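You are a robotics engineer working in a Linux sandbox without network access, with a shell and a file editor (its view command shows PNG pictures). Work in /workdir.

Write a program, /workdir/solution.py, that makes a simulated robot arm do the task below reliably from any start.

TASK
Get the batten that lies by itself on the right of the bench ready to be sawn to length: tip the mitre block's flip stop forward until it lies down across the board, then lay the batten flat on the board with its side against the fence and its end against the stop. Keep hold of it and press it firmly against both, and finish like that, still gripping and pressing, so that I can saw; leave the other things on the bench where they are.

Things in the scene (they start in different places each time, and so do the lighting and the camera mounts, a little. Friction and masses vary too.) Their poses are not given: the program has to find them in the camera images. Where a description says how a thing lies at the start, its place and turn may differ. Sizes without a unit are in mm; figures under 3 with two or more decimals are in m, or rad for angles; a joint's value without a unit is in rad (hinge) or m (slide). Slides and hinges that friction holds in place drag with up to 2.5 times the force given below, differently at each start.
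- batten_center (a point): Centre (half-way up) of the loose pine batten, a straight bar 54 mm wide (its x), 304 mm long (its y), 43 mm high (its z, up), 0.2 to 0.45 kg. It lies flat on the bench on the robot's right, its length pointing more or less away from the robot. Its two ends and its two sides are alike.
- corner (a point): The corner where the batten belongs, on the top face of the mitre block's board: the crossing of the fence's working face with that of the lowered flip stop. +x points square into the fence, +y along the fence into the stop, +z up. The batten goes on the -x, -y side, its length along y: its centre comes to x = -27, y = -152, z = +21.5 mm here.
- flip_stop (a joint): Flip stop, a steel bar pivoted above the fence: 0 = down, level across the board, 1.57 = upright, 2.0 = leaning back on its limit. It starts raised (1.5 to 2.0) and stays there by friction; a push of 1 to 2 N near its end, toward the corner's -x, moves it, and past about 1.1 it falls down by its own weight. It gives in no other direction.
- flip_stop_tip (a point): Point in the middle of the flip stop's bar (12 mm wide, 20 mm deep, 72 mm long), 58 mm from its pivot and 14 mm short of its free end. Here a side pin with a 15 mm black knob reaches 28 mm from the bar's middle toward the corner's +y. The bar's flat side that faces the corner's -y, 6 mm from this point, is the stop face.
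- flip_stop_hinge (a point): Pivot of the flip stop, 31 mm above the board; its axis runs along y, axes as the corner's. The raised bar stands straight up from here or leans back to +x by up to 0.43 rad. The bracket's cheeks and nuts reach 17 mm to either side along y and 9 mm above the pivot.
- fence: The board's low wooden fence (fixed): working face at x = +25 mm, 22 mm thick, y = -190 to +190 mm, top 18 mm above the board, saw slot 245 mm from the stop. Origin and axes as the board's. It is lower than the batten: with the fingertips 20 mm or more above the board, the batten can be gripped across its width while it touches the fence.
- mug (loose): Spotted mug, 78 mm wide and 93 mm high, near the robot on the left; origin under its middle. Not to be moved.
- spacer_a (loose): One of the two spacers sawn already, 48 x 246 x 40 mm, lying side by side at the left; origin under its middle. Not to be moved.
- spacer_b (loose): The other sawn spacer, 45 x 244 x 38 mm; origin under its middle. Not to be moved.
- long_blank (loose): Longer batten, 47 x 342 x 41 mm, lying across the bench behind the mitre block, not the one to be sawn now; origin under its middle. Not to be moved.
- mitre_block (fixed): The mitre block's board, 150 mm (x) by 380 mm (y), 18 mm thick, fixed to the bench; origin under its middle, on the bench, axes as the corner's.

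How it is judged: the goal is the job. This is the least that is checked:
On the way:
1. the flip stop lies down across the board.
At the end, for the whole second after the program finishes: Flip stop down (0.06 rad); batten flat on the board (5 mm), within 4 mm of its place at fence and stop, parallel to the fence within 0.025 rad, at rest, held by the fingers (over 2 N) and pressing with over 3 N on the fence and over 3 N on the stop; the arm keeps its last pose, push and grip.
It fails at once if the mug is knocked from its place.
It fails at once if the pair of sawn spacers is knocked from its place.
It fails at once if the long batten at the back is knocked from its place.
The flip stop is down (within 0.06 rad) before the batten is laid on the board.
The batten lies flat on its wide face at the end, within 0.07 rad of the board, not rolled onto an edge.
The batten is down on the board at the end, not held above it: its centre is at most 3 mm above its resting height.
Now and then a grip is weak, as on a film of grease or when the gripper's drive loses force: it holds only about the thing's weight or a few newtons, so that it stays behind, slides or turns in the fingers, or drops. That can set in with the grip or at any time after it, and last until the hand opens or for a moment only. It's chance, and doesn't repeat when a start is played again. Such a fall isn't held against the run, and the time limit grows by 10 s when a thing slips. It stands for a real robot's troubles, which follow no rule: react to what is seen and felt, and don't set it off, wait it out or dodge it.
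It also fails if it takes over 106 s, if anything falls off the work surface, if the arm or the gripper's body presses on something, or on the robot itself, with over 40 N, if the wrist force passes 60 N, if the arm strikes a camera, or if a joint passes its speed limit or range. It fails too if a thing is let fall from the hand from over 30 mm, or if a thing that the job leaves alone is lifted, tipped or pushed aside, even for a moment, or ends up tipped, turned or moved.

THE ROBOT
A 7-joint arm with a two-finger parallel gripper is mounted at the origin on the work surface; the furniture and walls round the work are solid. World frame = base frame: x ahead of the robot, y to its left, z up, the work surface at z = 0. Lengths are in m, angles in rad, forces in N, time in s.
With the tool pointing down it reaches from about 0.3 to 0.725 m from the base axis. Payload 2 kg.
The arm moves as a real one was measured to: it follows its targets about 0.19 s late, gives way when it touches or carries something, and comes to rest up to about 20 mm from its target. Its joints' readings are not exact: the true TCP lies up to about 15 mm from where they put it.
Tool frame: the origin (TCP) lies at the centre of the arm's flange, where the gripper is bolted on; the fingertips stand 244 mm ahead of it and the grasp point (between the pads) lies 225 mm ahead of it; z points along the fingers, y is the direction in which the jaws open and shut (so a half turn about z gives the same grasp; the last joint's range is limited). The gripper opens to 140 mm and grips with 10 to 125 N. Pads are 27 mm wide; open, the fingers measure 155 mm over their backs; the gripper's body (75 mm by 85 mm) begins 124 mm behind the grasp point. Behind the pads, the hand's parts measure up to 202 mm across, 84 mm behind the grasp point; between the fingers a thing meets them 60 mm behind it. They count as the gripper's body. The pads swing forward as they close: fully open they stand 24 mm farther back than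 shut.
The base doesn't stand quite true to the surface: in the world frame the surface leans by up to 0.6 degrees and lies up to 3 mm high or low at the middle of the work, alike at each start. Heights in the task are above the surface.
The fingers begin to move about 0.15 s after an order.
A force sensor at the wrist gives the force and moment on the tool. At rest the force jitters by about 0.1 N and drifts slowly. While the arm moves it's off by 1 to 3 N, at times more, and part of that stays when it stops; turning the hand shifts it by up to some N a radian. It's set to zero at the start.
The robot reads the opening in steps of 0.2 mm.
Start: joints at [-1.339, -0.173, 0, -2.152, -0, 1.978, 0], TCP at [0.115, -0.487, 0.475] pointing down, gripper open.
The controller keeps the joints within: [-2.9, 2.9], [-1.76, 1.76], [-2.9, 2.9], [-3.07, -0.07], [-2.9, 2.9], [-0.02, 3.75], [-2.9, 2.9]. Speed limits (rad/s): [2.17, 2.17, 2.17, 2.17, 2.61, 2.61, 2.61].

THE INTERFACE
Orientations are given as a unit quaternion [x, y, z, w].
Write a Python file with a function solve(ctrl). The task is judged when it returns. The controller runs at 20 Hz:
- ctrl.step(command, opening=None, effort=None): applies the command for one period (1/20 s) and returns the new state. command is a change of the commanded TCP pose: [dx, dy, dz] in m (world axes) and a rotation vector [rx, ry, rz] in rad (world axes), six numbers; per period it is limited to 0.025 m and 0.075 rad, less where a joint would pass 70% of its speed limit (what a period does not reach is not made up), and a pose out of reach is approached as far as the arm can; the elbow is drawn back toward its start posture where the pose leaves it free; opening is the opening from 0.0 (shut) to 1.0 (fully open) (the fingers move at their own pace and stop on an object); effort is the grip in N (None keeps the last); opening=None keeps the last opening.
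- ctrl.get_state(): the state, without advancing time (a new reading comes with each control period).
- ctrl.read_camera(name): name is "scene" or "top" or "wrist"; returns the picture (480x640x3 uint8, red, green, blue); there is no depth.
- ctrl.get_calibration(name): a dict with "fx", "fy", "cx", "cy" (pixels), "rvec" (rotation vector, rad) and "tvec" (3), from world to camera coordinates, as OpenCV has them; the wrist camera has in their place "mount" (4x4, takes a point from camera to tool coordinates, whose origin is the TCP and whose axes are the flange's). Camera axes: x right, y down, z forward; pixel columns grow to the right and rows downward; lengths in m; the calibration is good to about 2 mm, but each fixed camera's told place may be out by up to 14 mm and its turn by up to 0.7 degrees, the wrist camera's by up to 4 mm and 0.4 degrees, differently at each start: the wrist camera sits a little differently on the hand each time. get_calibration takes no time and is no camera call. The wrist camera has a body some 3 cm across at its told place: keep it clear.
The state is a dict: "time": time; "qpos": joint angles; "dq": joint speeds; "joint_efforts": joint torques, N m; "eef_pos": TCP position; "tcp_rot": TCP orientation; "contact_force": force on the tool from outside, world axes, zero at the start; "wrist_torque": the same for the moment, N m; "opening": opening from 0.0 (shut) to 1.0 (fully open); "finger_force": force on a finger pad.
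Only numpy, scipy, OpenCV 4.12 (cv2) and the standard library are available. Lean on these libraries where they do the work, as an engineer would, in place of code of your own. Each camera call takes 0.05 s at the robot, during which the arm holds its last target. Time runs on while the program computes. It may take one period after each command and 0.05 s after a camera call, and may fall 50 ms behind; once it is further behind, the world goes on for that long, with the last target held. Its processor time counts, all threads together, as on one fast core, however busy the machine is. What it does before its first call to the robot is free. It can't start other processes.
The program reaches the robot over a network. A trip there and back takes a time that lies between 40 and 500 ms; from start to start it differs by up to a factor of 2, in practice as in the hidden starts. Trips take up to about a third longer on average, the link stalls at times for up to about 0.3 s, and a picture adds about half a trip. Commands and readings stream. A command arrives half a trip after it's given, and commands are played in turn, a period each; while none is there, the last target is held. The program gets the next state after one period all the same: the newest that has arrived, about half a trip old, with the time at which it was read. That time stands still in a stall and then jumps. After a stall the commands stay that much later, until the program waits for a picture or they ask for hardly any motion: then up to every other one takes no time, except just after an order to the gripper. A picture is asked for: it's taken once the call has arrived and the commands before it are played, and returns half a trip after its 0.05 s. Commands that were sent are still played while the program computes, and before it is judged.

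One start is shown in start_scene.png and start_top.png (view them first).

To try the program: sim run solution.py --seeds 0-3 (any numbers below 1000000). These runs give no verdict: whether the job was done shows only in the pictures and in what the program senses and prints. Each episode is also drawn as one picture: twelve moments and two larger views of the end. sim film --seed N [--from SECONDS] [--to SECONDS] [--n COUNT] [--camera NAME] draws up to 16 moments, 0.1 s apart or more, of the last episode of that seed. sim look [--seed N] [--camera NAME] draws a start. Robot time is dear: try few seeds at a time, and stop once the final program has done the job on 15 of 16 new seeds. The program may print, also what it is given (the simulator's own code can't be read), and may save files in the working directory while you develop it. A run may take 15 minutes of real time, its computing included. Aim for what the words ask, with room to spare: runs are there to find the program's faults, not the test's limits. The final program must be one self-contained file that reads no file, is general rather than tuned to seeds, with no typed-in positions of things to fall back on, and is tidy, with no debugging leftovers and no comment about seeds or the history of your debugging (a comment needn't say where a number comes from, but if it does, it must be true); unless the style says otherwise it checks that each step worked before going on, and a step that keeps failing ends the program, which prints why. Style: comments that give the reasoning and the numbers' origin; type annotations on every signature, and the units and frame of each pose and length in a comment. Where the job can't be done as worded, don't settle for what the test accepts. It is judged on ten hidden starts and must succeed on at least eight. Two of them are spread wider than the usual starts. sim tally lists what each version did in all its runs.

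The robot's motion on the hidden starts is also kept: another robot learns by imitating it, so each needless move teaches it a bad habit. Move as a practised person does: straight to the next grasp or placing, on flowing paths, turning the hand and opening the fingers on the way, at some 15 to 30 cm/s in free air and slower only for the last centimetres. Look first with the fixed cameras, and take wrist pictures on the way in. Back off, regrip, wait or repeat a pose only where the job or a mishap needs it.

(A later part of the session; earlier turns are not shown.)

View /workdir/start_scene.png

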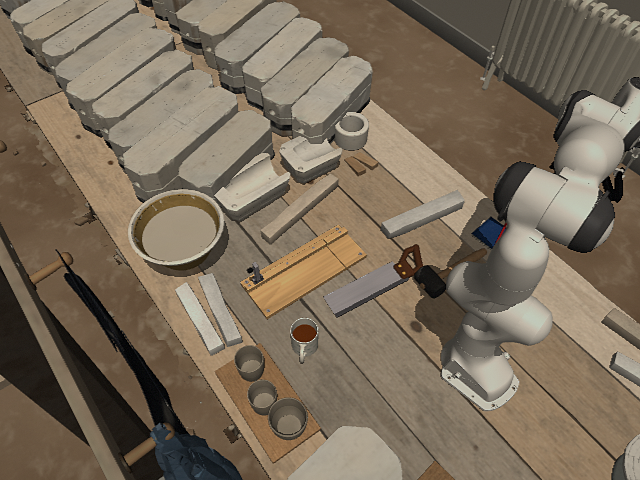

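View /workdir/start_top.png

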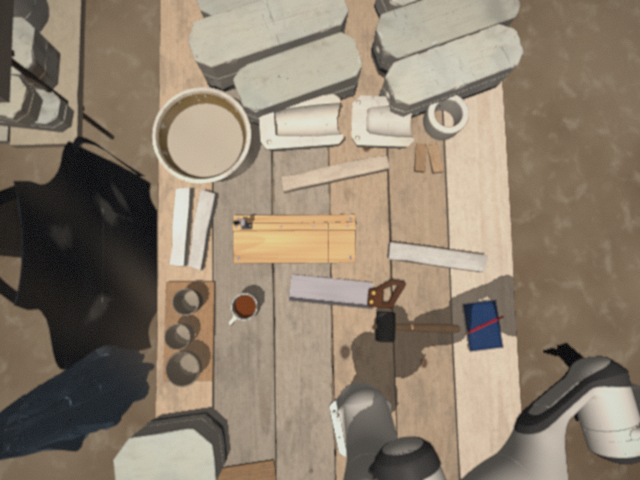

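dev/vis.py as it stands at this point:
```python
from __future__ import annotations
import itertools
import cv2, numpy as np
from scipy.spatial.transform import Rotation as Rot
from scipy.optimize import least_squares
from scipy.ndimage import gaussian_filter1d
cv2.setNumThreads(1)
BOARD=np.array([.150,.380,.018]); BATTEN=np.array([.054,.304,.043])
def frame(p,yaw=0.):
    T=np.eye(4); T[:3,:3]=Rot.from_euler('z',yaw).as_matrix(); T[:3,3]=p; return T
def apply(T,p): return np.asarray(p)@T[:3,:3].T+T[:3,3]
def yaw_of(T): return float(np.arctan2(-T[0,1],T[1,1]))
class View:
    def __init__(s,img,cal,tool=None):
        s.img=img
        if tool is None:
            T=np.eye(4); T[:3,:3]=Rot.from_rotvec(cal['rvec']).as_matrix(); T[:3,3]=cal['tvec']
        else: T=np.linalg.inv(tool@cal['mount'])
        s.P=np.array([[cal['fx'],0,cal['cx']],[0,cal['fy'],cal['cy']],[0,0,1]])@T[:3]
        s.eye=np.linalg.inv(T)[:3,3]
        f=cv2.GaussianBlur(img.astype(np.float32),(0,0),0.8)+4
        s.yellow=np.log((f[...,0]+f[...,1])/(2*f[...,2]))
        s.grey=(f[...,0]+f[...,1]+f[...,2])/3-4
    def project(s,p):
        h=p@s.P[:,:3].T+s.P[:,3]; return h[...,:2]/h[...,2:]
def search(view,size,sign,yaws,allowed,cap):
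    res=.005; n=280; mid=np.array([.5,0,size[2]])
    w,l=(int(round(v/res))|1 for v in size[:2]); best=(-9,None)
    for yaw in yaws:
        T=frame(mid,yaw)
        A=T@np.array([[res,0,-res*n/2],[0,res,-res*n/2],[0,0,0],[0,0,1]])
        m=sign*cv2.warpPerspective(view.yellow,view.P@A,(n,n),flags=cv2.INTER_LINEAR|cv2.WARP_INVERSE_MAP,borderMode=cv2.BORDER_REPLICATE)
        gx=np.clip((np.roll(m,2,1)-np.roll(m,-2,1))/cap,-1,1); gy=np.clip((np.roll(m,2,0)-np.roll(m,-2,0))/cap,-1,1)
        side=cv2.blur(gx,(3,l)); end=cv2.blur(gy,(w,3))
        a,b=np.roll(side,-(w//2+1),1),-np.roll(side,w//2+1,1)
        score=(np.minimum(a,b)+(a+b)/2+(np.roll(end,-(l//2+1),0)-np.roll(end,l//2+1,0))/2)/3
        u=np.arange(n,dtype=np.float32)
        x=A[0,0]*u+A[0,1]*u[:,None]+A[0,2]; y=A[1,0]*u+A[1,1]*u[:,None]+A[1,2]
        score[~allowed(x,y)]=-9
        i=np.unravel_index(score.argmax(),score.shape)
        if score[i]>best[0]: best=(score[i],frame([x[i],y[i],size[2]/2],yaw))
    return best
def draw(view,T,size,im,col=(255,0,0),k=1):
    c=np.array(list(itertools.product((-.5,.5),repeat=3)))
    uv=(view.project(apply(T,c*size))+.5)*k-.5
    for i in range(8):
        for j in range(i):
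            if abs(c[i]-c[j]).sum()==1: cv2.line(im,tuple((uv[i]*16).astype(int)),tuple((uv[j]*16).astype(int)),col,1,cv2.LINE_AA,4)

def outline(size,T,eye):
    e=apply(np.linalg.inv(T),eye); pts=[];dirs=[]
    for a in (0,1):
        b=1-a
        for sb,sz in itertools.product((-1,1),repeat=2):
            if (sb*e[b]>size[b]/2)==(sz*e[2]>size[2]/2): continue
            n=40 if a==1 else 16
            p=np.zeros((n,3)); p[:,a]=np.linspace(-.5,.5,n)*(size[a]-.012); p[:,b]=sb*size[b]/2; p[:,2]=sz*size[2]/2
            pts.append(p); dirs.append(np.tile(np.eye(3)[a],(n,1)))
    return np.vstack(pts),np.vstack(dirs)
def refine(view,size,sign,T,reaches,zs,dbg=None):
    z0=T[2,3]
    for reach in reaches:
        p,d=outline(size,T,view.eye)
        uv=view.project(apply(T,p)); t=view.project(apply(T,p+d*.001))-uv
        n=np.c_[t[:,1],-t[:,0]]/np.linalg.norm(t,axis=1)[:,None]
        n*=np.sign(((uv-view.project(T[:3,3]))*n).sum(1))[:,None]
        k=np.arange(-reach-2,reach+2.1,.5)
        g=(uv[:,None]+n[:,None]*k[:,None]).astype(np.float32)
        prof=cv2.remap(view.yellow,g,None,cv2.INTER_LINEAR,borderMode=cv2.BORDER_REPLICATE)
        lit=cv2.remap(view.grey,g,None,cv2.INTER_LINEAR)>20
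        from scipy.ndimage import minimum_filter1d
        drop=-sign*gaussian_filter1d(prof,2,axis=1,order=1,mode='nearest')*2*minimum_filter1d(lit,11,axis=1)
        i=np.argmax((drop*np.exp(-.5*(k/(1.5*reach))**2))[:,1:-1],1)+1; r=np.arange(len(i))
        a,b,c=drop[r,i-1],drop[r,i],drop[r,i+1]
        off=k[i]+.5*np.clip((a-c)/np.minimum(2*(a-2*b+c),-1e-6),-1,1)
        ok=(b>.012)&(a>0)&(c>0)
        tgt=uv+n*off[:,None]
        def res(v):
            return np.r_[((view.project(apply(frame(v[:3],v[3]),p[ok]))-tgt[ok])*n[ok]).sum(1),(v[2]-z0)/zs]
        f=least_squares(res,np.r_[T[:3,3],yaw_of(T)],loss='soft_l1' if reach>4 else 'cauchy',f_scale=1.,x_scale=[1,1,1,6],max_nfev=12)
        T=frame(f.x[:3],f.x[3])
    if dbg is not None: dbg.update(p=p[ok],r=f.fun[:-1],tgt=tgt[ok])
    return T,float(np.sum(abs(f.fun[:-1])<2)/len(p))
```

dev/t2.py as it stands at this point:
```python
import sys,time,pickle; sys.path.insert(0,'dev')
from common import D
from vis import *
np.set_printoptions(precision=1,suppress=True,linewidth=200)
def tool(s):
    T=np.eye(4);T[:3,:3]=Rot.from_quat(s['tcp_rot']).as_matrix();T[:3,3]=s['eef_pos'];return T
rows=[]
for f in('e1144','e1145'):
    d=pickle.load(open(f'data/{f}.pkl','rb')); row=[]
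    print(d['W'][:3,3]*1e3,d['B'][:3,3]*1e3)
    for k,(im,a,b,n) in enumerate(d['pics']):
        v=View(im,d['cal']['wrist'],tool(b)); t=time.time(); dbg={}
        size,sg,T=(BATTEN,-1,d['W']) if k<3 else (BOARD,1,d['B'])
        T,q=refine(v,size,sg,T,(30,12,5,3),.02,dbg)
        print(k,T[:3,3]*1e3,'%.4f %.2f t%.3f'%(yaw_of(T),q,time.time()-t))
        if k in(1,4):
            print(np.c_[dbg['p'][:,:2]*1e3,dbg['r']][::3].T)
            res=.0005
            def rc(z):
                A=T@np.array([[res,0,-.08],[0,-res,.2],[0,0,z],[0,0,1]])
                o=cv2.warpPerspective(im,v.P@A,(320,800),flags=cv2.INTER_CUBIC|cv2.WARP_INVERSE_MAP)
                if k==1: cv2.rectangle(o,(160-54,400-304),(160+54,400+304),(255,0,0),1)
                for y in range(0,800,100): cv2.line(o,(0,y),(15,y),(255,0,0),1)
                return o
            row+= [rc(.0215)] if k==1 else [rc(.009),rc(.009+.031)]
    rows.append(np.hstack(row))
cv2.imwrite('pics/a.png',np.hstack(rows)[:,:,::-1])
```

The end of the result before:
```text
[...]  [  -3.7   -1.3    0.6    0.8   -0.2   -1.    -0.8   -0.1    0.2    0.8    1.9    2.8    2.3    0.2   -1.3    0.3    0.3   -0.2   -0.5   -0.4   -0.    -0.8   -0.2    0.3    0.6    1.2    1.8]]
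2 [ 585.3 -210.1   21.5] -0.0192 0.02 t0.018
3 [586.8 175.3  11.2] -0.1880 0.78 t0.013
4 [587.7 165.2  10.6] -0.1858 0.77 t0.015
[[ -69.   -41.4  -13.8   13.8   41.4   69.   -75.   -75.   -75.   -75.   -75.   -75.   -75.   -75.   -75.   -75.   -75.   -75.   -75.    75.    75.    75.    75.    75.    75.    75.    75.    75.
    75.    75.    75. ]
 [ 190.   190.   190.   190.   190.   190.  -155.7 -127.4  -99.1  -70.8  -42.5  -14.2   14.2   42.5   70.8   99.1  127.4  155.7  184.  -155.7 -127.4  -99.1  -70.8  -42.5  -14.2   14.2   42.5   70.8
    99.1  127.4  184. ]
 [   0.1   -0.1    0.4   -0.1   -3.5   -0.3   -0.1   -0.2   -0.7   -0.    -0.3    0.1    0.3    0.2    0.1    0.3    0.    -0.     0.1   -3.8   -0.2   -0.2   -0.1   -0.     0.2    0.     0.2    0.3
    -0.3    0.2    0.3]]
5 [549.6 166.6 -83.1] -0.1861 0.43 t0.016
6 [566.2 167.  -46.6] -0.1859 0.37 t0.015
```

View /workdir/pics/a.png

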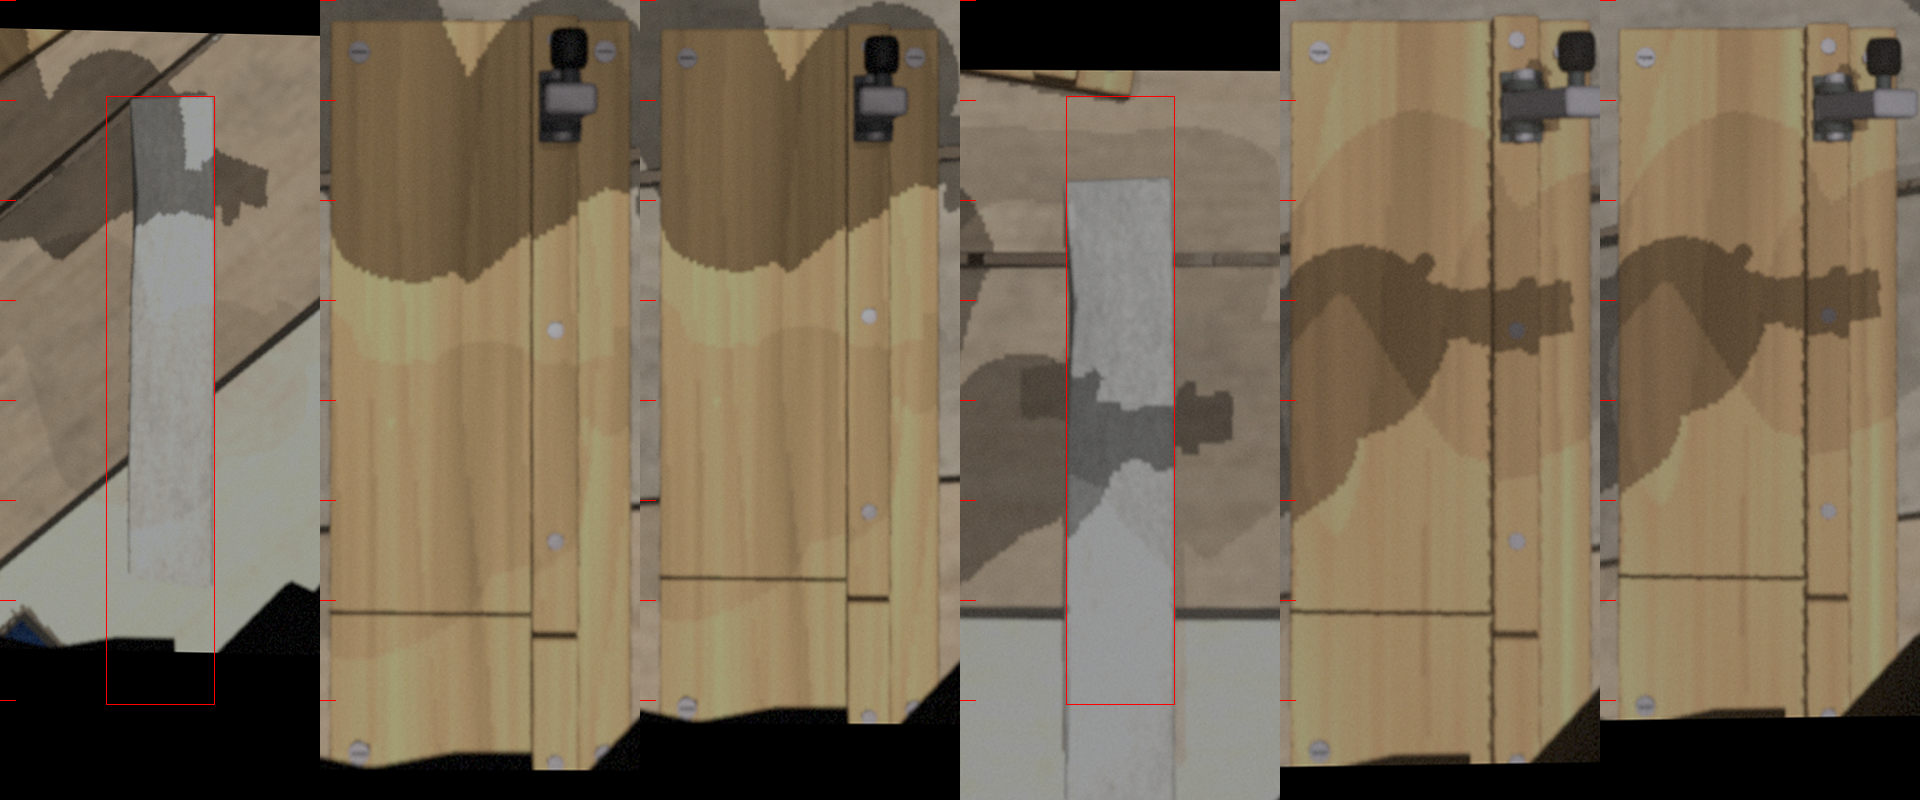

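```bash
cd /workdir; python3 - <<'E'
s=open('dev/vis.py').read()
s=s.replace("allowed,cap):","allowed,cap,mid=(.5,0),res=.005,n=280):").replace("res=.005; n=280; mid=np.array([.5,0,size[2]])","mid=np.r_[mid[:2],size[2]]")
open('dev/vis.py','w').write(s)
s=open('dev/t2.py').read()
s=s.replace("        T,q=refine(v,size,sg,T,(30,12,5,3),.02,dbg)","""        if k>4: continue
        if k<3: sc,T=search(v,size,sg,yaw_of(T)+np.arange(-.16,.17,.04),lambda x,y:np.hypot(x-T[0,3],y-T[1,3])<.07,.12,T[:3,3],.004,130); print(sc,T[:3,3]*1e3)
        T,q=refine(v,size,sg,T,(30,12,5,3) if k>2 else (12,6,3),.005,dbg)""").replace("[rc(.009),rc(.009+.031)]","[]").replace("if k in(1,4)","if k in(1,)").replace("cv2.imwrite","ys=[View(pickle.load(open(f'data/{f}.pkl','rb'))['pics'][1][0],d['cal']['wrist'],np.eye(4)).yellow for f in('e1144','e1145')];cv2.imwrite('pics/b.png',cv2.applyColorMap(np.clip((np.hstack(ys)+0.1)*255/0.6,0,255).astype(np.uint8),cv2.COLORMAP_TURBO))\ncv2.imwrite")
open('dev/t2.py','w').write(s)
E
python3 dev/t2.py
```

View /workdir/pics/a.png

View /workdir/pics/b.png

```text
[ 491.8 -233.6   21.5] [567.6 142.9   9. ]
0.48268104 [ 514.2 -250.9   21.5]
0 [ 521.2 -249.4    2. ] -0.7450 0.79 t0.021
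0.51086843 [ 508.5 -257.5   21.5]
1 [ 510.9 -255.2    3.7] -0.7268 0.70 t0.015
[[ -21.   -12.6   -4.2    4.2   12.6   21.   -27.   -27.   -27.   -27.   -27.   -27.   -27.   -27.   -27.   -27.   -27.   -27.    27.    27.    27.    27.    27.    27.    27.    27.    27.    27. ]
 [ 152.   152.   152.   152.   152.   152.  -101.1  -78.6  -56.2  -33.7  -11.2   11.2   33.7   56.2   78.6  101.1  123.5  146.   -78.6  -48.7  -26.2   -3.7   18.7   41.2   63.6   86.1  108.6  131. ]
 [   0.9    1.     0.3   -0.2   -0.9   -1.1   -0.5   -1.6   -0.5   -0.1   -0.1    0.2    0.7    2.     2.3    1.4   -0.2   -2.5    0.6    0.    -0.6   -0.6   -0.7   -0.3    0.    -0.1    0.7    1.2]]
0.39488256 [ 555.  -204.    21.5]
2 [753.3  21.6  21.5] -0.7246 0.00 t0.017
3 [585.1 149.2  12.2] -0.0982 0.81 t0.012
4 [583.  139.5  10.9] -0.1106 0.80 t0.013
[ 591.5 -213.8   21.5] [562.6 176.6   9. ]
0.45805106 [ 627.5 -229.8   21.5]
0 [ 627.9 -228.1    0.8] -0.0258 0.84 t0.019
0.48154092 [ 614.5 -238.8   21.5]
1 [ 615.5 -237.1    4.9] -0.0209 0.74 t0.018
[[  -1.4    7.   -21.   -12.6   -4.2    4.2   12.6   21.   -27.   -27.   -27.   -27.   -27.   -27.   -27.   -27.   -27.   -27.   -27.    27.    27.    27.    27.    27.    27.    27.    27.    27.
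    27.    27.    27.    27. ]
 [-152.  -152.   152.   152.   152.   152.   152.   152.  -108.6  -71.1  -48.7  -26.2   -3.7   18.7   41.2   63.6   86.1  108.6  131.  -131.  -108.6  -86.1  -63.6  -41.2  -18.7    3.7   26.2   48.7
    71.1   93.6  116.1  138.5]
 [ -10.6  -11.9    1.1    0.7    0.1   -0.2   -0.6   -1.3   -0.3   -0.1   -0.8   -0.4   -0.2    0.4    1.4    1.9    2.8    1.3   -0.2   -0.2    0.4    0.4    0.4   -0.3   -0.5   -0.4   -0.7   -0.5
     0.1    0.6    0.6    1.8]]
0.37785017 [ 615.6 -163.6   21.5]
2 [   390.1 -15681.8     21.5] -0.0274 0.48 t0.022
3 [586.8 175.3  11.2] -0.1880 0.78 t0.014
4 [587.7 165.2  10.6] -0.1858 0.77 t0.014
```

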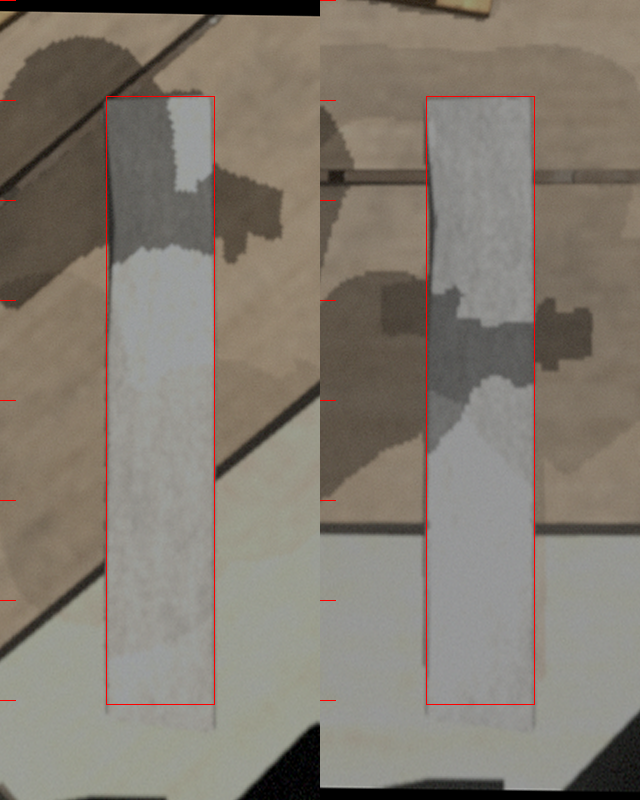

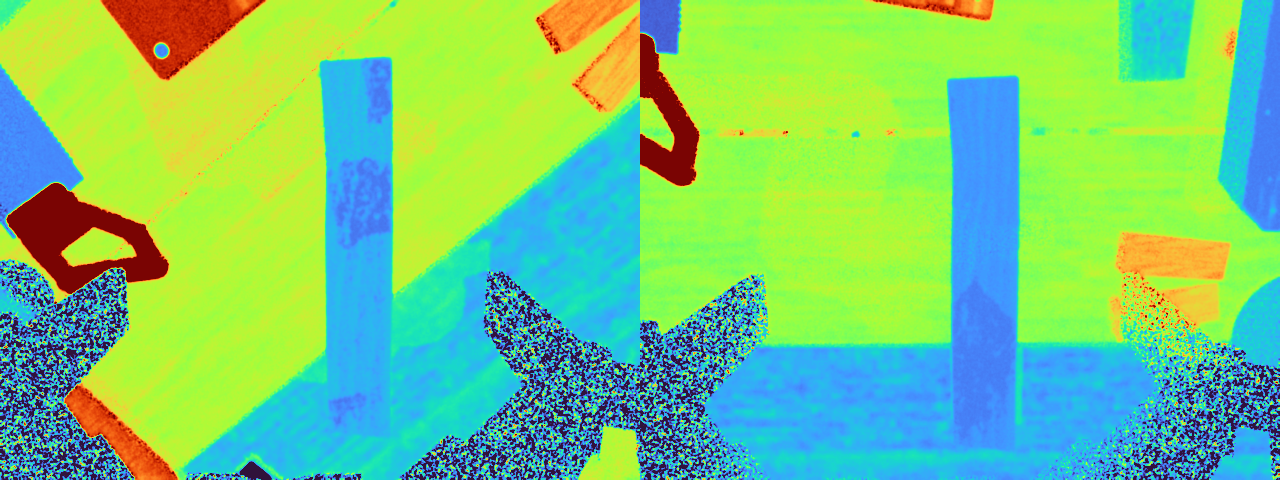

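```bash
cd /workdir; cat > solution.py <<'E'
"""Tip the mitre block's flip stop down, then hold the batten against fence and stop.

The fixed cameras give rough places, and one wrist picture on the way in gives each
exact place. Everything that ends in contact is finished by feel.

Units are m, rad, N and s. "World" is the base frame as the joint readings give it.
A *frame* is a 4x4 matrix from a thing's own axes to the world. A hand *pose* is
[x, y, z, tilt_x, tilt_y, yaw] in the world: the place of the shut fingertips, the
hand's lean about the world's x and y, and its turn about the vertical. At yaw 0 the
jaws close along x, so the hand's yaw equals that of the batten it holds.
"""
from __future__ import annotations

import itertools
from collections import deque
from typing import Any, Callable, Iterator, Sequence

import cv2
import numpy as np
from scipy.ndimage import gaussian_filter1d, minimum_filter1d
from scipy.optimize import least_squares
from scipy.spatial.transform import Rotation

cv2.setNumThreads(1)  # all threads' processor time is charged to the program

Array = np.ndarray

# Sizes from the task, m, along each thing's own x, y, z.
BOARD = np.array([0.150, 0.380, 0.018])
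BATTEN = np.array([0.054, 0.304, 0.043])
# The corner from the board's centre, m, board axes. Its y was measured in wrist
# pictures as the saw slot's place plus the task's 245 mm.
CORNER = np.array([0.025, 0.140, BOARD[2] / 2])
# The stop's pivot, m, corner frame: mid-fence, half a bar's width beyond the stop face.
PIVOT = np.array([0.011, 0.006, 0.031])
BAR_TOP = PIVOT[2] + 0.010  # m above the board, when the 20 mm deep bar is down

PERIOD = 0.05  # s
ARM_LAG = 0.19  # s, from the task
TIP = 0.244  # m from the flange to the shut fingertips, along the tool's z
STROKE = 0.140  # m between the open pads
# Tool axes in the world at yaw 0. The wrist camera is then on the hand's +y side.
DOWN = Rotation.from_matrix([[0, -1, 0], [-1, 0, 0], [0, 0, -1]])

FAST, NEAR, SLOW = 0.28, 0.12, 0.05  # m/s: free air, beside things, last centimetres
TURN_RATE = 0.8  # rad/s, about half of what the controller allows
LOOK_HEIGHT = 0.225  # m, fingertips above the bench: the whole batten fits the picture
GRIP = 70.0  # N
# Height of the hand's pose above the batten's underside, m. Opened to the batten's
# width the fingertips stand about 2 mm higher still, so they pass 7 mm over the fence
# and cover 18 mm of the batten's side.
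GRIP_HEIGHT = 0.023
CARRY_HEIGHT = 0.055  # m, underside above the bench: clears fence (36 mm) and blank (41 mm)
GAP = 0.011  # m left to fence and stop when laying down, twice the wrist camera's error
# Forces on the batten, N, corner axes: into the fence, into the stop, onto the board.
PRESS = np.array([11.0, 20.0, -6.0])
SURFACE_SLOPE = np.array([0.0, 0.0])  # rise of the bench per m of world x and y


class Mishap(Exception):
    """A step did not work; the text says what was seen or felt."""


# ---------------------------------------------------------------- geometry

def make_frame(origin: Sequence[float], yaw: float) -> Array:
    """Level frame at origin (m, world), turned by yaw (rad)."""
    frame = np.eye(4)
    frame[:3, :3] = Rotation.from_rotvec([0, 0, yaw]).as_matrix()
    frame[:3, 3] = origin
    return frame


def to_world(frame: Array, points: Array | Sequence[float]) -> Array:
    """Points (m) given in the frame, in the world."""
    return np.asarray(points) @ frame[:3, :3].T + frame[:3, 3]


def to_local(frame: Array, points: Array) -> Array:
    """World points (m) in the frame."""
    return (points - frame[:3, 3]) @ frame[:3, :3]


def yaw_of(frame: Array) -> float:
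    """The frame's turn about the vertical, rad."""
    return float(np.arctan2(frame[1, 0], frame[0, 0]))


def pose_at(frame: Array, point: Array | Sequence[float]) -> Array:
    """Upright hand pose at a point (m) of the frame, jaws closing along the frame's x."""
    return np.r_[to_world(frame, point), 0.0, 0.0, yaw_of(frame)]


def flange_of(pose: Array) -> tuple[Array, Rotation]:
    """The flange's place (m, world) and orientation for a hand pose."""
    turn = Rotation.from_rotvec([*pose[3:5], 0]) * Rotation.from_rotvec([0, 0, pose[5]]) * DOWN
    return pose[:3] - turn.apply([0, 0, TIP]), turn


def pose_of(state: dict[str, Any]) -> Array:
    """The hand pose in a robot state."""
    turn = Rotation.from_quat(state["tcp_rot"])
    fingers = turn.apply([0, 0, 1])
    lean = Rotation.from_rotvec(np.cross([0, 0, -1], fingers) / np.sinc(np.arccos(min(-fingers[2], 1)) / np.pi))
    yaw = (lean.inv() * turn * DOWN.inv()).as_rotvec()[2]
    return np.r_[state["eef_pos"] + TIP * fingers, lean.as_rotvec()[:2], yaw]


# ---------------------------------------------------------------- vision

class View:
    """A picture with its projection, reduced to how yellow each pixel is.

    Yellowness, log((R + G) / 2B), hardly changes with shading or shadow. The board
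    is yellower than the bench (sign +1) and the batten is less so (sign -1).
    """

    def __init__(self, picture: Array, calibration: dict[str, Any], hand: Array | None = None) -> None:
        """hand is the hand's pose at the moment of a wrist picture."""
        camera = np.eye(4)  # world to camera
        if hand is None:
            camera[:3, :3] = Rotation.from_rotvec(calibration["rvec"]).as_matrix()
            camera[:3, 3] = calibration["tvec"]
        else:
            place, turn = flange_of(hand)
            camera[:3, :3], camera[:3, 3] = turn.as_matrix(), place
            camera = np.linalg.inv(camera @ calibration["mount"])
        fx, fy, cx, cy = (calibration[key] for key in ("fx", "fy", "cx", "cy"))
        self.matrix = np.array([[fx, 0, cx], [0, fy, cy], [0, 0, 1]]) @ camera[:3]
        self.eye = np.linalg.inv(camera)[:3, 3]  # m, world
        red, green, blue = cv2.split(cv2.GaussianBlur(picture.astype(np.float32), (0, 0), 0.8))
        # Black pixels, such as the fingers', have no usable colour.
        self.lit = (red + green + blue > 60).astype(np.float32)
        self.yellow = np.log((red + green + 8) / (2 * blue + 8))

    def project(self, points: Array) -> Array:
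        """Pixels of world points (m)."""
        image = points @ self.matrix[:, :3].T + self.matrix[:, 3]
        return image[..., :2] / image[..., 2:]


def search_box(view: View, size: Array, sign: int, around: Array, radius: float,
               yaws: Array) -> tuple[float, Array]:
    """Best match, scored up to 1, of a level box, and the frame at its centre.

    The centre is sought within radius (m) of around (m, world) and at that height.
    """
    cell = 0.005  # m per pixel of the plan view
    # Contrast counts only up to about the box's usual one, so that a long faint
    # outline beats a short vivid one.
    full_contrast = 0.3 if sign > 0 else 0.12
    half = int((radius + size[1] / 2) / cell) + 5
    width, length = (round(side / cell) | 1 for side in size[:2])
    axis = np.arange(-half, half + 1) * cell
    outside = np.hypot(axis, axis[:, None]) > radius
    to_top_face = np.array([[cell, 0, axis[0]], [0, cell, axis[0]], [0, 0, size[2] / 2], [0, 0, 1]])
    matches = []
    for yaw in yaws:
        frame = make_frame(around, yaw)
        plan, lit = (cv2.warpPerspective(layer, view.matrix @ frame @ to_top_face, outside.shape,
                                         flags=cv2.INTER_LINEAR | cv2.WARP_INVERSE_MAP)
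                     for layer in (view.yellow, view.lit))
        lit = cv2.erode(lit, np.ones((5, 5)))
        fall_x, fall_y = (lit * np.clip(sign * (np.roll(plan, 2, k) - np.roll(plan, -2, k)) / full_contrast, -1, 1)
                          for k in (1, 0))
        sides, ends = cv2.blur(fall_x, (3, length)), cv2.blur(fall_y, (width, 3))
        right, left = np.roll(sides, -(width // 2 + 1), 1), -np.roll(sides, width // 2 + 1, 1)
        both_ends = np.roll(ends, -(length // 2 + 1), 0) - np.roll(ends, length // 2 + 1, 0)
        score = (2 * np.minimum(left, right) + left + right + both_ends) / 6
        score[outside] = -1
        row, column = np.unravel_index(score.argmax(), score.shape)
        matches.append((float(score[row, column]), make_frame(to_world(frame, [axis[column], axis[row], 0]), yaw)))
    return max(matches, key=lambda match: match[0])


def outline(size: Array, eye: Array) -> tuple[Array, Array]:
    """Points on the level edges of a box's silhouette seen from eye, and the edges' directions.

    All in m, in the box's frame.
    """
    points, directions = [], []
    for (along, across, count), side, level in itertools.product(((0, 1, 16), (1, 0, 40)), (-1, 1), (-1, 1)):
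        # An edge is on the silhouette when just one of its two faces is seen.
        if (side * eye[across] > size[across] / 2) != (level * eye[2] > size[2] / 2):
            edge = np.zeros((count, 3))
            edge[:, along] = np.linspace(-0.5, 0.5, count) * (size[along] - 0.012)
            edge[:, across], edge[:, 2] = side * size[across] / 2, level * size[2] / 2
            points.append(edge)
            directions.append(np.tile(np.eye(3)[along], (count, 1)))
    return np.vstack(points), np.vstack(directions)


def find_edges(view: View, pixels: Array, normals: Array, sign: int, reach: int) -> tuple[Array, Array]:
    """Pixel of the colour edge within reach (px) along each outward normal, and whether there is one."""
    steps = np.arange(-reach - 2, reach + 2.1, 0.5)
    grid = (pixels[:, None] + normals[:, None] * steps[:, None]).astype(np.float32)
    yellow, lit = (cv2.remap(layer, grid, None, cv2.INTER_LINEAR) for layer in (view.yellow, view.lit))
    fall = -2 * sign * gaussian_filter1d(yellow, 2, axis=1, order=1, mode="nearest")  # per px
    fall *= minimum_filter1d(lit, 11, axis=1) > 0.9
    peak = (fall * np.exp(-0.5 * (steps / (1.5 * reach)) ** 2))[:, 1:-1].argmax(axis=1) + 1
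    before, at, after = (fall[np.arange(len(peak)), peak + k] for k in (-1, 0, 1))
    vertex = np.clip((before - after) / np.minimum(2 * (before - 2 * at + after), -1e-6), -1, 1)
    found = (at > 0.012) & (before > 0) & (after > 0)
    return pixels + normals * (steps[peak] + 0.5 * vertex)[:, None], found


def fit_box(view: View, size: Array, sign: int, frame: Array, height_doubt: float) -> tuple[float, Array]:
    """Share of the outline that fits, and the box's frame after fitting it to the edges.

    height_doubt (m) is the change of height that costs as much as one pixel.
    """
    start = frame[:3, 3].copy()
    share = 0.0
    for reach in (14, 6, 3):
        points, directions = outline(size, to_local(frame, view.eye))
        pixels = view.project(to_world(frame, points))
        along = view.project(to_world(frame, points + 0.001 * directions)) - pixels
        normals = np.c_[along[:, 1], -along[:, 0]] / np.linalg.norm(along, axis=1, keepdims=True)
        normals *= np.sign(np.sum((pixels - view.project(frame[:3, 3])) * normals, axis=1, keepdims=True))
        edges, found = find_edges(view, pixels, normals, sign, reach)

        def misfit(guess: Array) -> Array:
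            """Pixels off each edge for [x, y, z, yaw], then a pull toward the starting place."""
            shown = view.project(to_world(make_frame(guess[:3], guess[3]), points))
            return np.r_[np.sum((shown - edges) * normals, axis=1)[found],
                         (guess[:3] - start) / [0.03, 0.03, height_doubt]]

        fit = least_squares(misfit, np.r_[frame[:3, 3], yaw_of(frame)], loss="soft_l1",
                            x_scale=[1, 1, 1, 6], max_nfev=12)
        frame = make_frame(fit.x[:3], fit.x[3])
        share = float(np.sum(np.abs(fit.fun[:-3]) < 3) / len(points))
    return share, frame


# ---------------------------------------------------------------- motion

class Arm:
    """Streams hand poses, and trims away the error that joint friction and load leave."""

    def __init__(self, ctrl: Any) -> None:
        self.ctrl = ctrl
        self.state = ctrl.get_state()
        self.pose = pose_of(self.state)  # as last read
        self.goal = self.pose.copy()  # where the hand is meant to be
        self.trim = np.zeros(6)  # added to the goal to get the command
        self.sent = flange_of(self.goal)
        self.past = deque([self.goal] * 20, maxlen=20)  # the last second's goals
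        self.trip = 0.3  # s there and back; camera calls measure it
        self.fresh = True  # False while the link stalls

    @property
    def force(self) -> Array:
        """Force on the hand, N, world axes."""
        return np.asarray(self.state["contact_force"])

    @property
    def moment(self) -> Array:
        """Moment on the hand about the fingertips, N m, world axes."""
        return self.state["wrist_torque"] - np.cross(self.pose[:3] - self.state["eef_pos"], self.force)

    @property
    def lag(self) -> int:
        """Periods from giving a goal to reading the hand there."""
        return round((ARM_LAG + self.trip) / PERIOD)

    def _read(self, state: dict[str, Any]) -> None:
        self.fresh = state["time"] > self.state["time"]
        self.state, self.pose = state, pose_of(state)

    def send(self, opening: float | None = None) -> None:
        """Command goal plus trim for one period; opening is 0 (shut) to 1."""
        place, turn = flange_of(self.goal + self.trim)
        command = np.r_[place - self.sent[0], (turn * self.sent[1].inv()).as_rotvec()]
        self.sent = place, turn
        self.past.append(self.goal.copy())
        self._read(self.ctrl.step(command, opening, GRIP))

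    def track(self, goal: Array, opening: float | None = None, axes: Array | float = 1.0) -> None:
        """Follow the goal pose for one period, trimming the pose's components that axes marks."""
        if self.fresh:
            # At speed the error tells more of the link's delay than of friction.
            earlier, then, later = (self.past[-self.lag + k] for k in (-3, 0, 3))
            speed = np.linalg.norm((later - earlier) * [1, 1, 1, 0.2, 0.2, 0.2]) / (6 * PERIOD)
            gain = 0.6 / (self.lag * PERIOD) / (1 + (speed / 0.08) ** 2)
            self.trim += gain * PERIOD * axes * (then - self.pose)
        self.goal = goal.copy()
        self.send(opening)

    def plan(self, legs: Sequence[tuple[Array, float]]) -> Iterator[Array]:
        """One pose a period along legs of (hand pose, speed in m/s), with corners and ends rounded."""
        poses = np.array([self.goal] + [pose for pose, _ in legs])
        changes = np.diff(poses, axis=0)
        spans = np.maximum(np.linalg.norm(changes[:, :3], axis=1) / [speed for _, speed in legs],
                           np.linalg.norm(changes[:, 3:], axis=1) / TURN_RATE)
        times = np.r_[0, np.cumsum(spans + 1e-6)]
        window = np.hanning(13)[1:-1]
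        ticks = np.arange(1 - len(window), np.ceil(times[-1] / PERIOD) + len(window)) * PERIOD
        columns = [np.convolve(np.interp(ticks, times, column), window / window.sum(), "valid") for column in poses.T]
        return iter(np.transpose(columns)[1:])

    def glide(self, legs: Sequence[tuple[Array, float]], opening: float | None = None,
              watch: Callable[[], None] | None = None) -> None:
        """Move along the legs; watch is called each period and may raise a Mishap."""
        for pose in self.plan(legs):
            self.track(pose, opening)
            if watch:
                watch()

    def picture(self, camera: str) -> View:
        """Take a picture; for the wrist camera the arm's target must have come to rest."""
        if camera == "wrist":
            for _ in range(4):  # the arm's own lag, so that the picture is taken nearly still
                self.track(self.goal)
        before, asked = self.pose, self.state["time"]
        image = self.ctrl.read_camera(camera)
        self._read(self.ctrl.get_state())
        if asked > 0:  # the call lasts one and a half trips and 0.05 s; stalls only lengthen it
            self.trip = min(self.trip, (self.state["time"] - asked - 0.05) / 1.5)
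        self.past.extend([self.goal] * self.lag)
        # The picture is taken late in the call, and the arm is slowing down.
        hand = 0.25 * before + 0.75 * self.pose if camera == "wrist" else None
        return View(image, self.ctrl.get_calibration(camera), hand)


# ---------------------------------------------------------------- the job

def survey(arm: Arm) -> tuple[Array, Array]:
    """Rough frames of board and batten, from the fixed cameras."""
    boards, battens = [], []
    for camera in ("top", "scene"):
        view = arm.picture(camera)
        # The board is somewhere ahead of the robot and the batten on its right.
        boards.append(search_box(view, BOARD, +1, np.array([0.5, 0.1, BOARD[2] / 2]), 0.3, np.arange(-0.8, 0.81, 0.08)))
        battens.append(search_box(view, BATTEN, -1, np.array([0.5, -0.3, BATTEN[2] / 2]), 0.3, np.arange(-1.55, 1.56, 0.1)))
    frames = []
    for name, matches in (("mitre block", boards), ("batten", battens)):
        score, best = max(matches, key=lambda match: match[0])
        if score < 0.3:
            raise Mishap(f"the fixed cameras do not show the {name}")
        # Each camera is out by up to some 25 mm; where both agree, the mean is better.
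        agreeing = [frame[:3, 3] for _, frame in matches if np.linalg.norm(frame[:3, 3] - best[:3, 3]) < 0.07]
        frames.append(make_frame(np.mean(agreeing, axis=0), yaw_of(best)))
    return frames[0], frames[1]


def locate_corner(arm: Arm, board: Array) -> Array:
    """Go above the roughly known board's stop end and return the corner's frame."""
    arm.glide([(pose_at(board, [0.02, 0.07, LOOK_HEIGHT - BOARD[2] / 2]), FAST)], opening=1.0)
    view = arm.picture("wrist")
    _, board = search_box(view, BOARD, +1, board[:3, 3], 0.06, yaw_of(board) + np.arange(-0.12, 0.13, 0.04))
    share, board = fit_box(view, BOARD, +1, board, 0.02)
    print("board", share, board[:3, 3], yaw_of(board))
    if share < 0.4:
        raise Mishap("the wrist camera does not show the mitre block")
    return make_frame(to_world(board, CORNER), yaw_of(board))


def lower_stop(arm: Arm, corner: Array) -> Array:
    """Pull the stop over with the shut fingers and press it down; return the corner at its felt height."""

    def by_pivot(x: float, z: float) -> Array:
        """Hand pose x and z (m, corner axes) from the pivot, leaning outward at the edge of reach."""
        pose = pose_at(corner, PIVOT + [x, 0, z])
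        radius = np.hypot(*pose[:2])
        pose[3:5] = np.array([pose[1], -pose[0]]) / radius * max(radius - 0.72, 0) / 0.35
        return pose

    free = arm.force

    def watch() -> None:
        if np.linalg.norm(arm.force - free) > 25:
            raise Mishap("the fingers struck something at the flip stop")

    # Leaning right back, the bar reaches 39 mm behind its pivot and 61 mm above it. The
    # fingers come down behind that and follow the bar round, since friction may keep it from falling.
    arm.glide([(by_pivot(0.066, 0.105), FAST), (by_pivot(0.064, 0.045), NEAR), (by_pivot(-0.020, 0.045), NEAR),
               (by_pivot(-0.048, 0.028), NEAR), (by_pivot(-0.052, 0.008), SLOW)], opening=0.0, watch=watch)
    for _ in range(60):
        lacking = 10.0 - (arm.force - free)[2]
        if lacking < 3:
            break
        arm.track(arm.goal - [0, 0, 0.002 * lacking * PERIOD * arm.fresh, 0, 0, 0], axes=np.array([1, 1, 0, 1, 1, 1]))
    error = to_local(corner, arm.pose[:3])[2] - BAR_TOP
    print("stop", error, arm.force - free, arm.pose)
    if lacking >= 3 or abs(error) > 0.012:
        raise Mishap("the flip stop is not felt lying across the board")
    return make_frame(corner[:3, 3] + [0, 0, error], yaw_of(corner))


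def bench_height(corner: Array, place: Array) -> float:
    """World z (m) of the bench under a world place, from the corner's felt height."""
    return float(corner[2, 3] - BOARD[2] + SURFACE_SLOPE @ (place[:2] - corner[:2, 3]))


def locate_batten(arm: Arm, corner: Array, batten: Array) -> Array:
    """Rise, go above the roughly known batten and return the frame at its centre."""
    centre = np.r_[batten[:2, 3], bench_height(corner, batten[:3, 3]) + BATTEN[2] / 2]
    look = pose_at(make_frame(centre, yaw_of(batten)), [0, 0.025, LOOK_HEIGHT - BATTEN[2] / 2])
    arm.glide([(arm.goal + [0, 0, 0.07, 0, 0, 0], FAST)] + [(look, FAST)], opening=1.0)
    view = arm.picture("wrist")
    _, batten = search_box(view, BATTEN, -1, centre, 0.07, yaw_of(batten) + np.arange(-0.16, 0.17, 0.04))
    share, batten = fit_box(view, BATTEN, -1, batten, 0.0001)
    print("batten", share, batten[:3, 3], yaw_of(batten))
    if share < 0.35:
        raise Mishap("the wrist camera does not show the batten")
    return batten


def check_grip(arm: Arm) -> None:
    """Raise a Mishap unless the fingers hold the batten's width firmly."""
    width = arm.state["opening"] * STROKE
    if abs(width - BATTEN[0]) > 0.007:
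        raise Mishap(f"the fingers are {width * 1000:.0f} mm apart, not the batten's width")


def grasp(arm: Arm, batten: Array) -> None:
    """Come down on the batten's middle and grip it."""
    grip = pose_at(batten, [0, 0, GRIP_HEIGHT - BATTEN[2] / 2])
    arm.glide([(grip + [0, 0, 0.06, 0, 0, 0], FAST), (grip + [0, 0, 0.015, 0, 0, 0], NEAR), (grip, SLOW)])
    for _ in range(40):
        arm.track(grip, opening=0.0)
        if arm.state["finger_force"] > GRIP / 2:
            break
    print("grasp", arm.pose - grip, arm.state["opening"] * STROKE, arm.state["finger_force"])
    check_grip(arm)


def carry(arm: Arm, corner: Array, batten: Array) -> None:
    """Take the batten to just above the board, a little short of fence and stop."""
    hold = to_local(batten, arm.pose[:3])
    place = pose_at(corner, [-BATTEN[0] / 2 - GAP, -BATTEN[1] / 2 - GAP + hold[1], BATTEN[2] / 2 + hold[2]])
    lifted = arm.goal + [0, 0, CARRY_HEIGHT, 0, 0, 0]
    above = pose_at(corner, to_local(corner, place[:3]) + [-0.008, -0.02, CARRY_HEIGHT - BOARD[2]])
    arm.glide([(lifted, NEAR), (above, FAST), (place + [0, 0, 0.012, 0, 0, 0], NEAR), (place, SLOW)],
              watch=lambda: check_grip(arm))


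def press(arm: Arm, corner: Array) -> None:
    """Press the batten onto the board, then against the fence, then along it to the stop."""
    free = arm.force
    axes = corner[:3, :3]
    for active, count in (([0, 0, 1], 25), ([1, 0, 1], 50), ([1, 1, 1], 80)):
        active = np.array(active)
        for _ in range(count):
            push = (free - arm.force) @ axes
            off = (arm.goal[:3] - arm.pose[:3]) @ axes
            if arm.fresh:
                arm.trim[:3] += axes @ np.where(active, np.clip(0.0015 * (PRESS - push), -0.03, 0.03), 1.2 * off) * PERIOD
                arm.trim[3:] += (1.2 * (arm.goal - arm.pose)[3:]) * PERIOD
            arm.send()
        print("press", push, to_local(corner, arm.pose[:3]), (arm.pose - arm.goal)[3:], arm.moment, arm.trim)


def solve(ctrl: Any) -> None:
    """Do the job, or print why it could not be done."""
    arm = Arm(ctrl)
    try:
        board, batten = survey(arm)
        corner = lower_stop(arm, locate_corner(arm, board))
        batten = locate_batten(arm, corner, batten)
        grasp(arm, batten)
        carry(arm, corner, batten)
        press(arm, corner)
    except Mishap as mishap:
        print(f"Giving up: {mishap}.")
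E
cat > dev/wrap.txt <<'E'

import pickle as _pk, sys as _sys
_solve = solve
def solve(ctrl):
    np.set_printoptions(precision=4,suppress=True,linewidth=200)
    log=[];pics=[];box={}
    class C:
        def step(s,c,o=None,e=None):
            st=ctrl.step(c,o,e); f=_sys._getframe(1); a=f.f_locals['self']; box['a']=a
            while f.f_code.co_name in('send','track','glide','picture'): f=f.f_back
            log.append(dict(st,goal=a.goal.copy(),trim=a.trim.copy(),fn=f.f_code.co_name,op=o))
            if 'corner' in f.f_locals: box['corner']=f.f_locals['corner']
            return st
        def get_state(s): return ctrl.get_state()
        def get_calibration(s,n): return ctrl.get_calibration(n)
        def read_camera(s,n):
            a=ctrl.get_state(); im=ctrl.read_camera(n); pics.append((n,im,a,ctrl.get_state())); return im
    c=C()
    try: _solve(c)
    finally:
        if 'a' in box:
            for i in range(20): box['a'].send()
        for n in('wrist','scene','top'): c.read_camera(n)
        tag='%d'%(abs(ctrl.get_calibration('top')['tvec'][0])*1e5)
        print('tag',tag,'trip',box['a'].trip if 'a' in box else 0)
        _pk.dump(dict(log=log,pics=pics,corner=box.get('corner'),cal={n:ctrl.get_calibration(n) for n in('wrist','scene','top')}),open('/workdir/data/r%s.pkl'%tag,'wb'))
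E
cat > dev/run.sh <<'E'
cd /workdir; cat solution.py dev/wrap.txt > dev/logged.py; sim run dev/logged.py --seeds $1
E
cat > dev/show.py <<'E'
import sys,pickle; sys.path.insert(0,'/workdir')
from solution import *
np.set_printoptions(formatter={'float':lambda v:'%6.1f'%v},linewidth=250)
d=pickle.load(open(f'/workdir/data/r{sys.argv[1]}.pkl','rb')); fns=sys.argv[2].split(','); k=int(sys.argv[3]) if len(sys.argv)>3 else 3
C=d['corner'];A=C[:3,:3]
def loc(p): return np.r_[to_local(C,p[:3]),np.r_[p[3:5],p[5]-yaw_of(C)]@A]*1e3
for i,l in enumerate(d['log']):
    if i%k==0 and (l['fn'] in fns or fns==['all']):
        p=pose_of(l); M=l['wrist_torque']-np.cross(p[:3]-l['eef_pos'],l['contact_force'])
        print(l['fn'][:6],'%5.2f'%l['time'],'g',loc(l['goal'])[:3],'p',loc(p),'t',np.r_[l['trim'][:3]@A,l['trim'][3:]@A]*1e3,'F',l['contact_force']@A,'M',' '.join('%5.2f'%v for v in M@A),'%.1f %.0f'%(l['opening']*140,l['finger_force']))
E
bash dev/run.sh 0
```

```text
seed 0: ran (27.79 s, 0.12 s of it while the program computed)
  peaks (forces smoothed over 0.04 s; joint_speed as a share of its limit): {'wrist_N': 19.72, 'joint_speed': 0.39}
  printed:
    board 0.7767857142857143 [0.5876 0.1133 0.0148] -0.21351145611750616
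    stop 0.00028792047469276827 [-0.5222 -0.0412 13.7153] [ 0.6072  0.2626  0.0651 -0.0087  0.0144 -0.2023]
    batten 0.9196428571428571 [ 0.4822 -0.2422  0.0217] -0.32198428974338916
    grasp [-0.0021 -0.0023  0.0018 -0.0054  0.0084  0.0009] 0.051984 45.479536056518555
    press [ 0.5008  0.9786 -3.2859] [-0.0372 -0.1639  0.0212] [ 0.0038 -0.0039  0.0016] [ 0.057   0.2522 -0.0202] [ 0.0128 -0.0007 -0.0059 -0.0118 -0.0168 -0.0169]
    press [ 8.85   -0.3237 -7.945 ] [-0.0301 -0.1653  0.0216] [-0.0066  0.0138 -0.003 ] [0.911  0.8183 0.5478] [ 0.0346 -0.0084 -0.0033  0.0022 -0.0219 -0.0117]
    press [10.4932 15.6967 -7.4694] [-0.0302 -0.1431  0.0221] [-0.0119  0.0109  0.0007] [-0.1135  1.2716  0.0792] [ 0.0572  0.0624  0.0043  0.0342 -0.0743 -0.013 ]
    tag 14023 trip 0.2555999999999999
seed 0 drawn, picture: /workdir/pics/film_15_0.png
1 run
```

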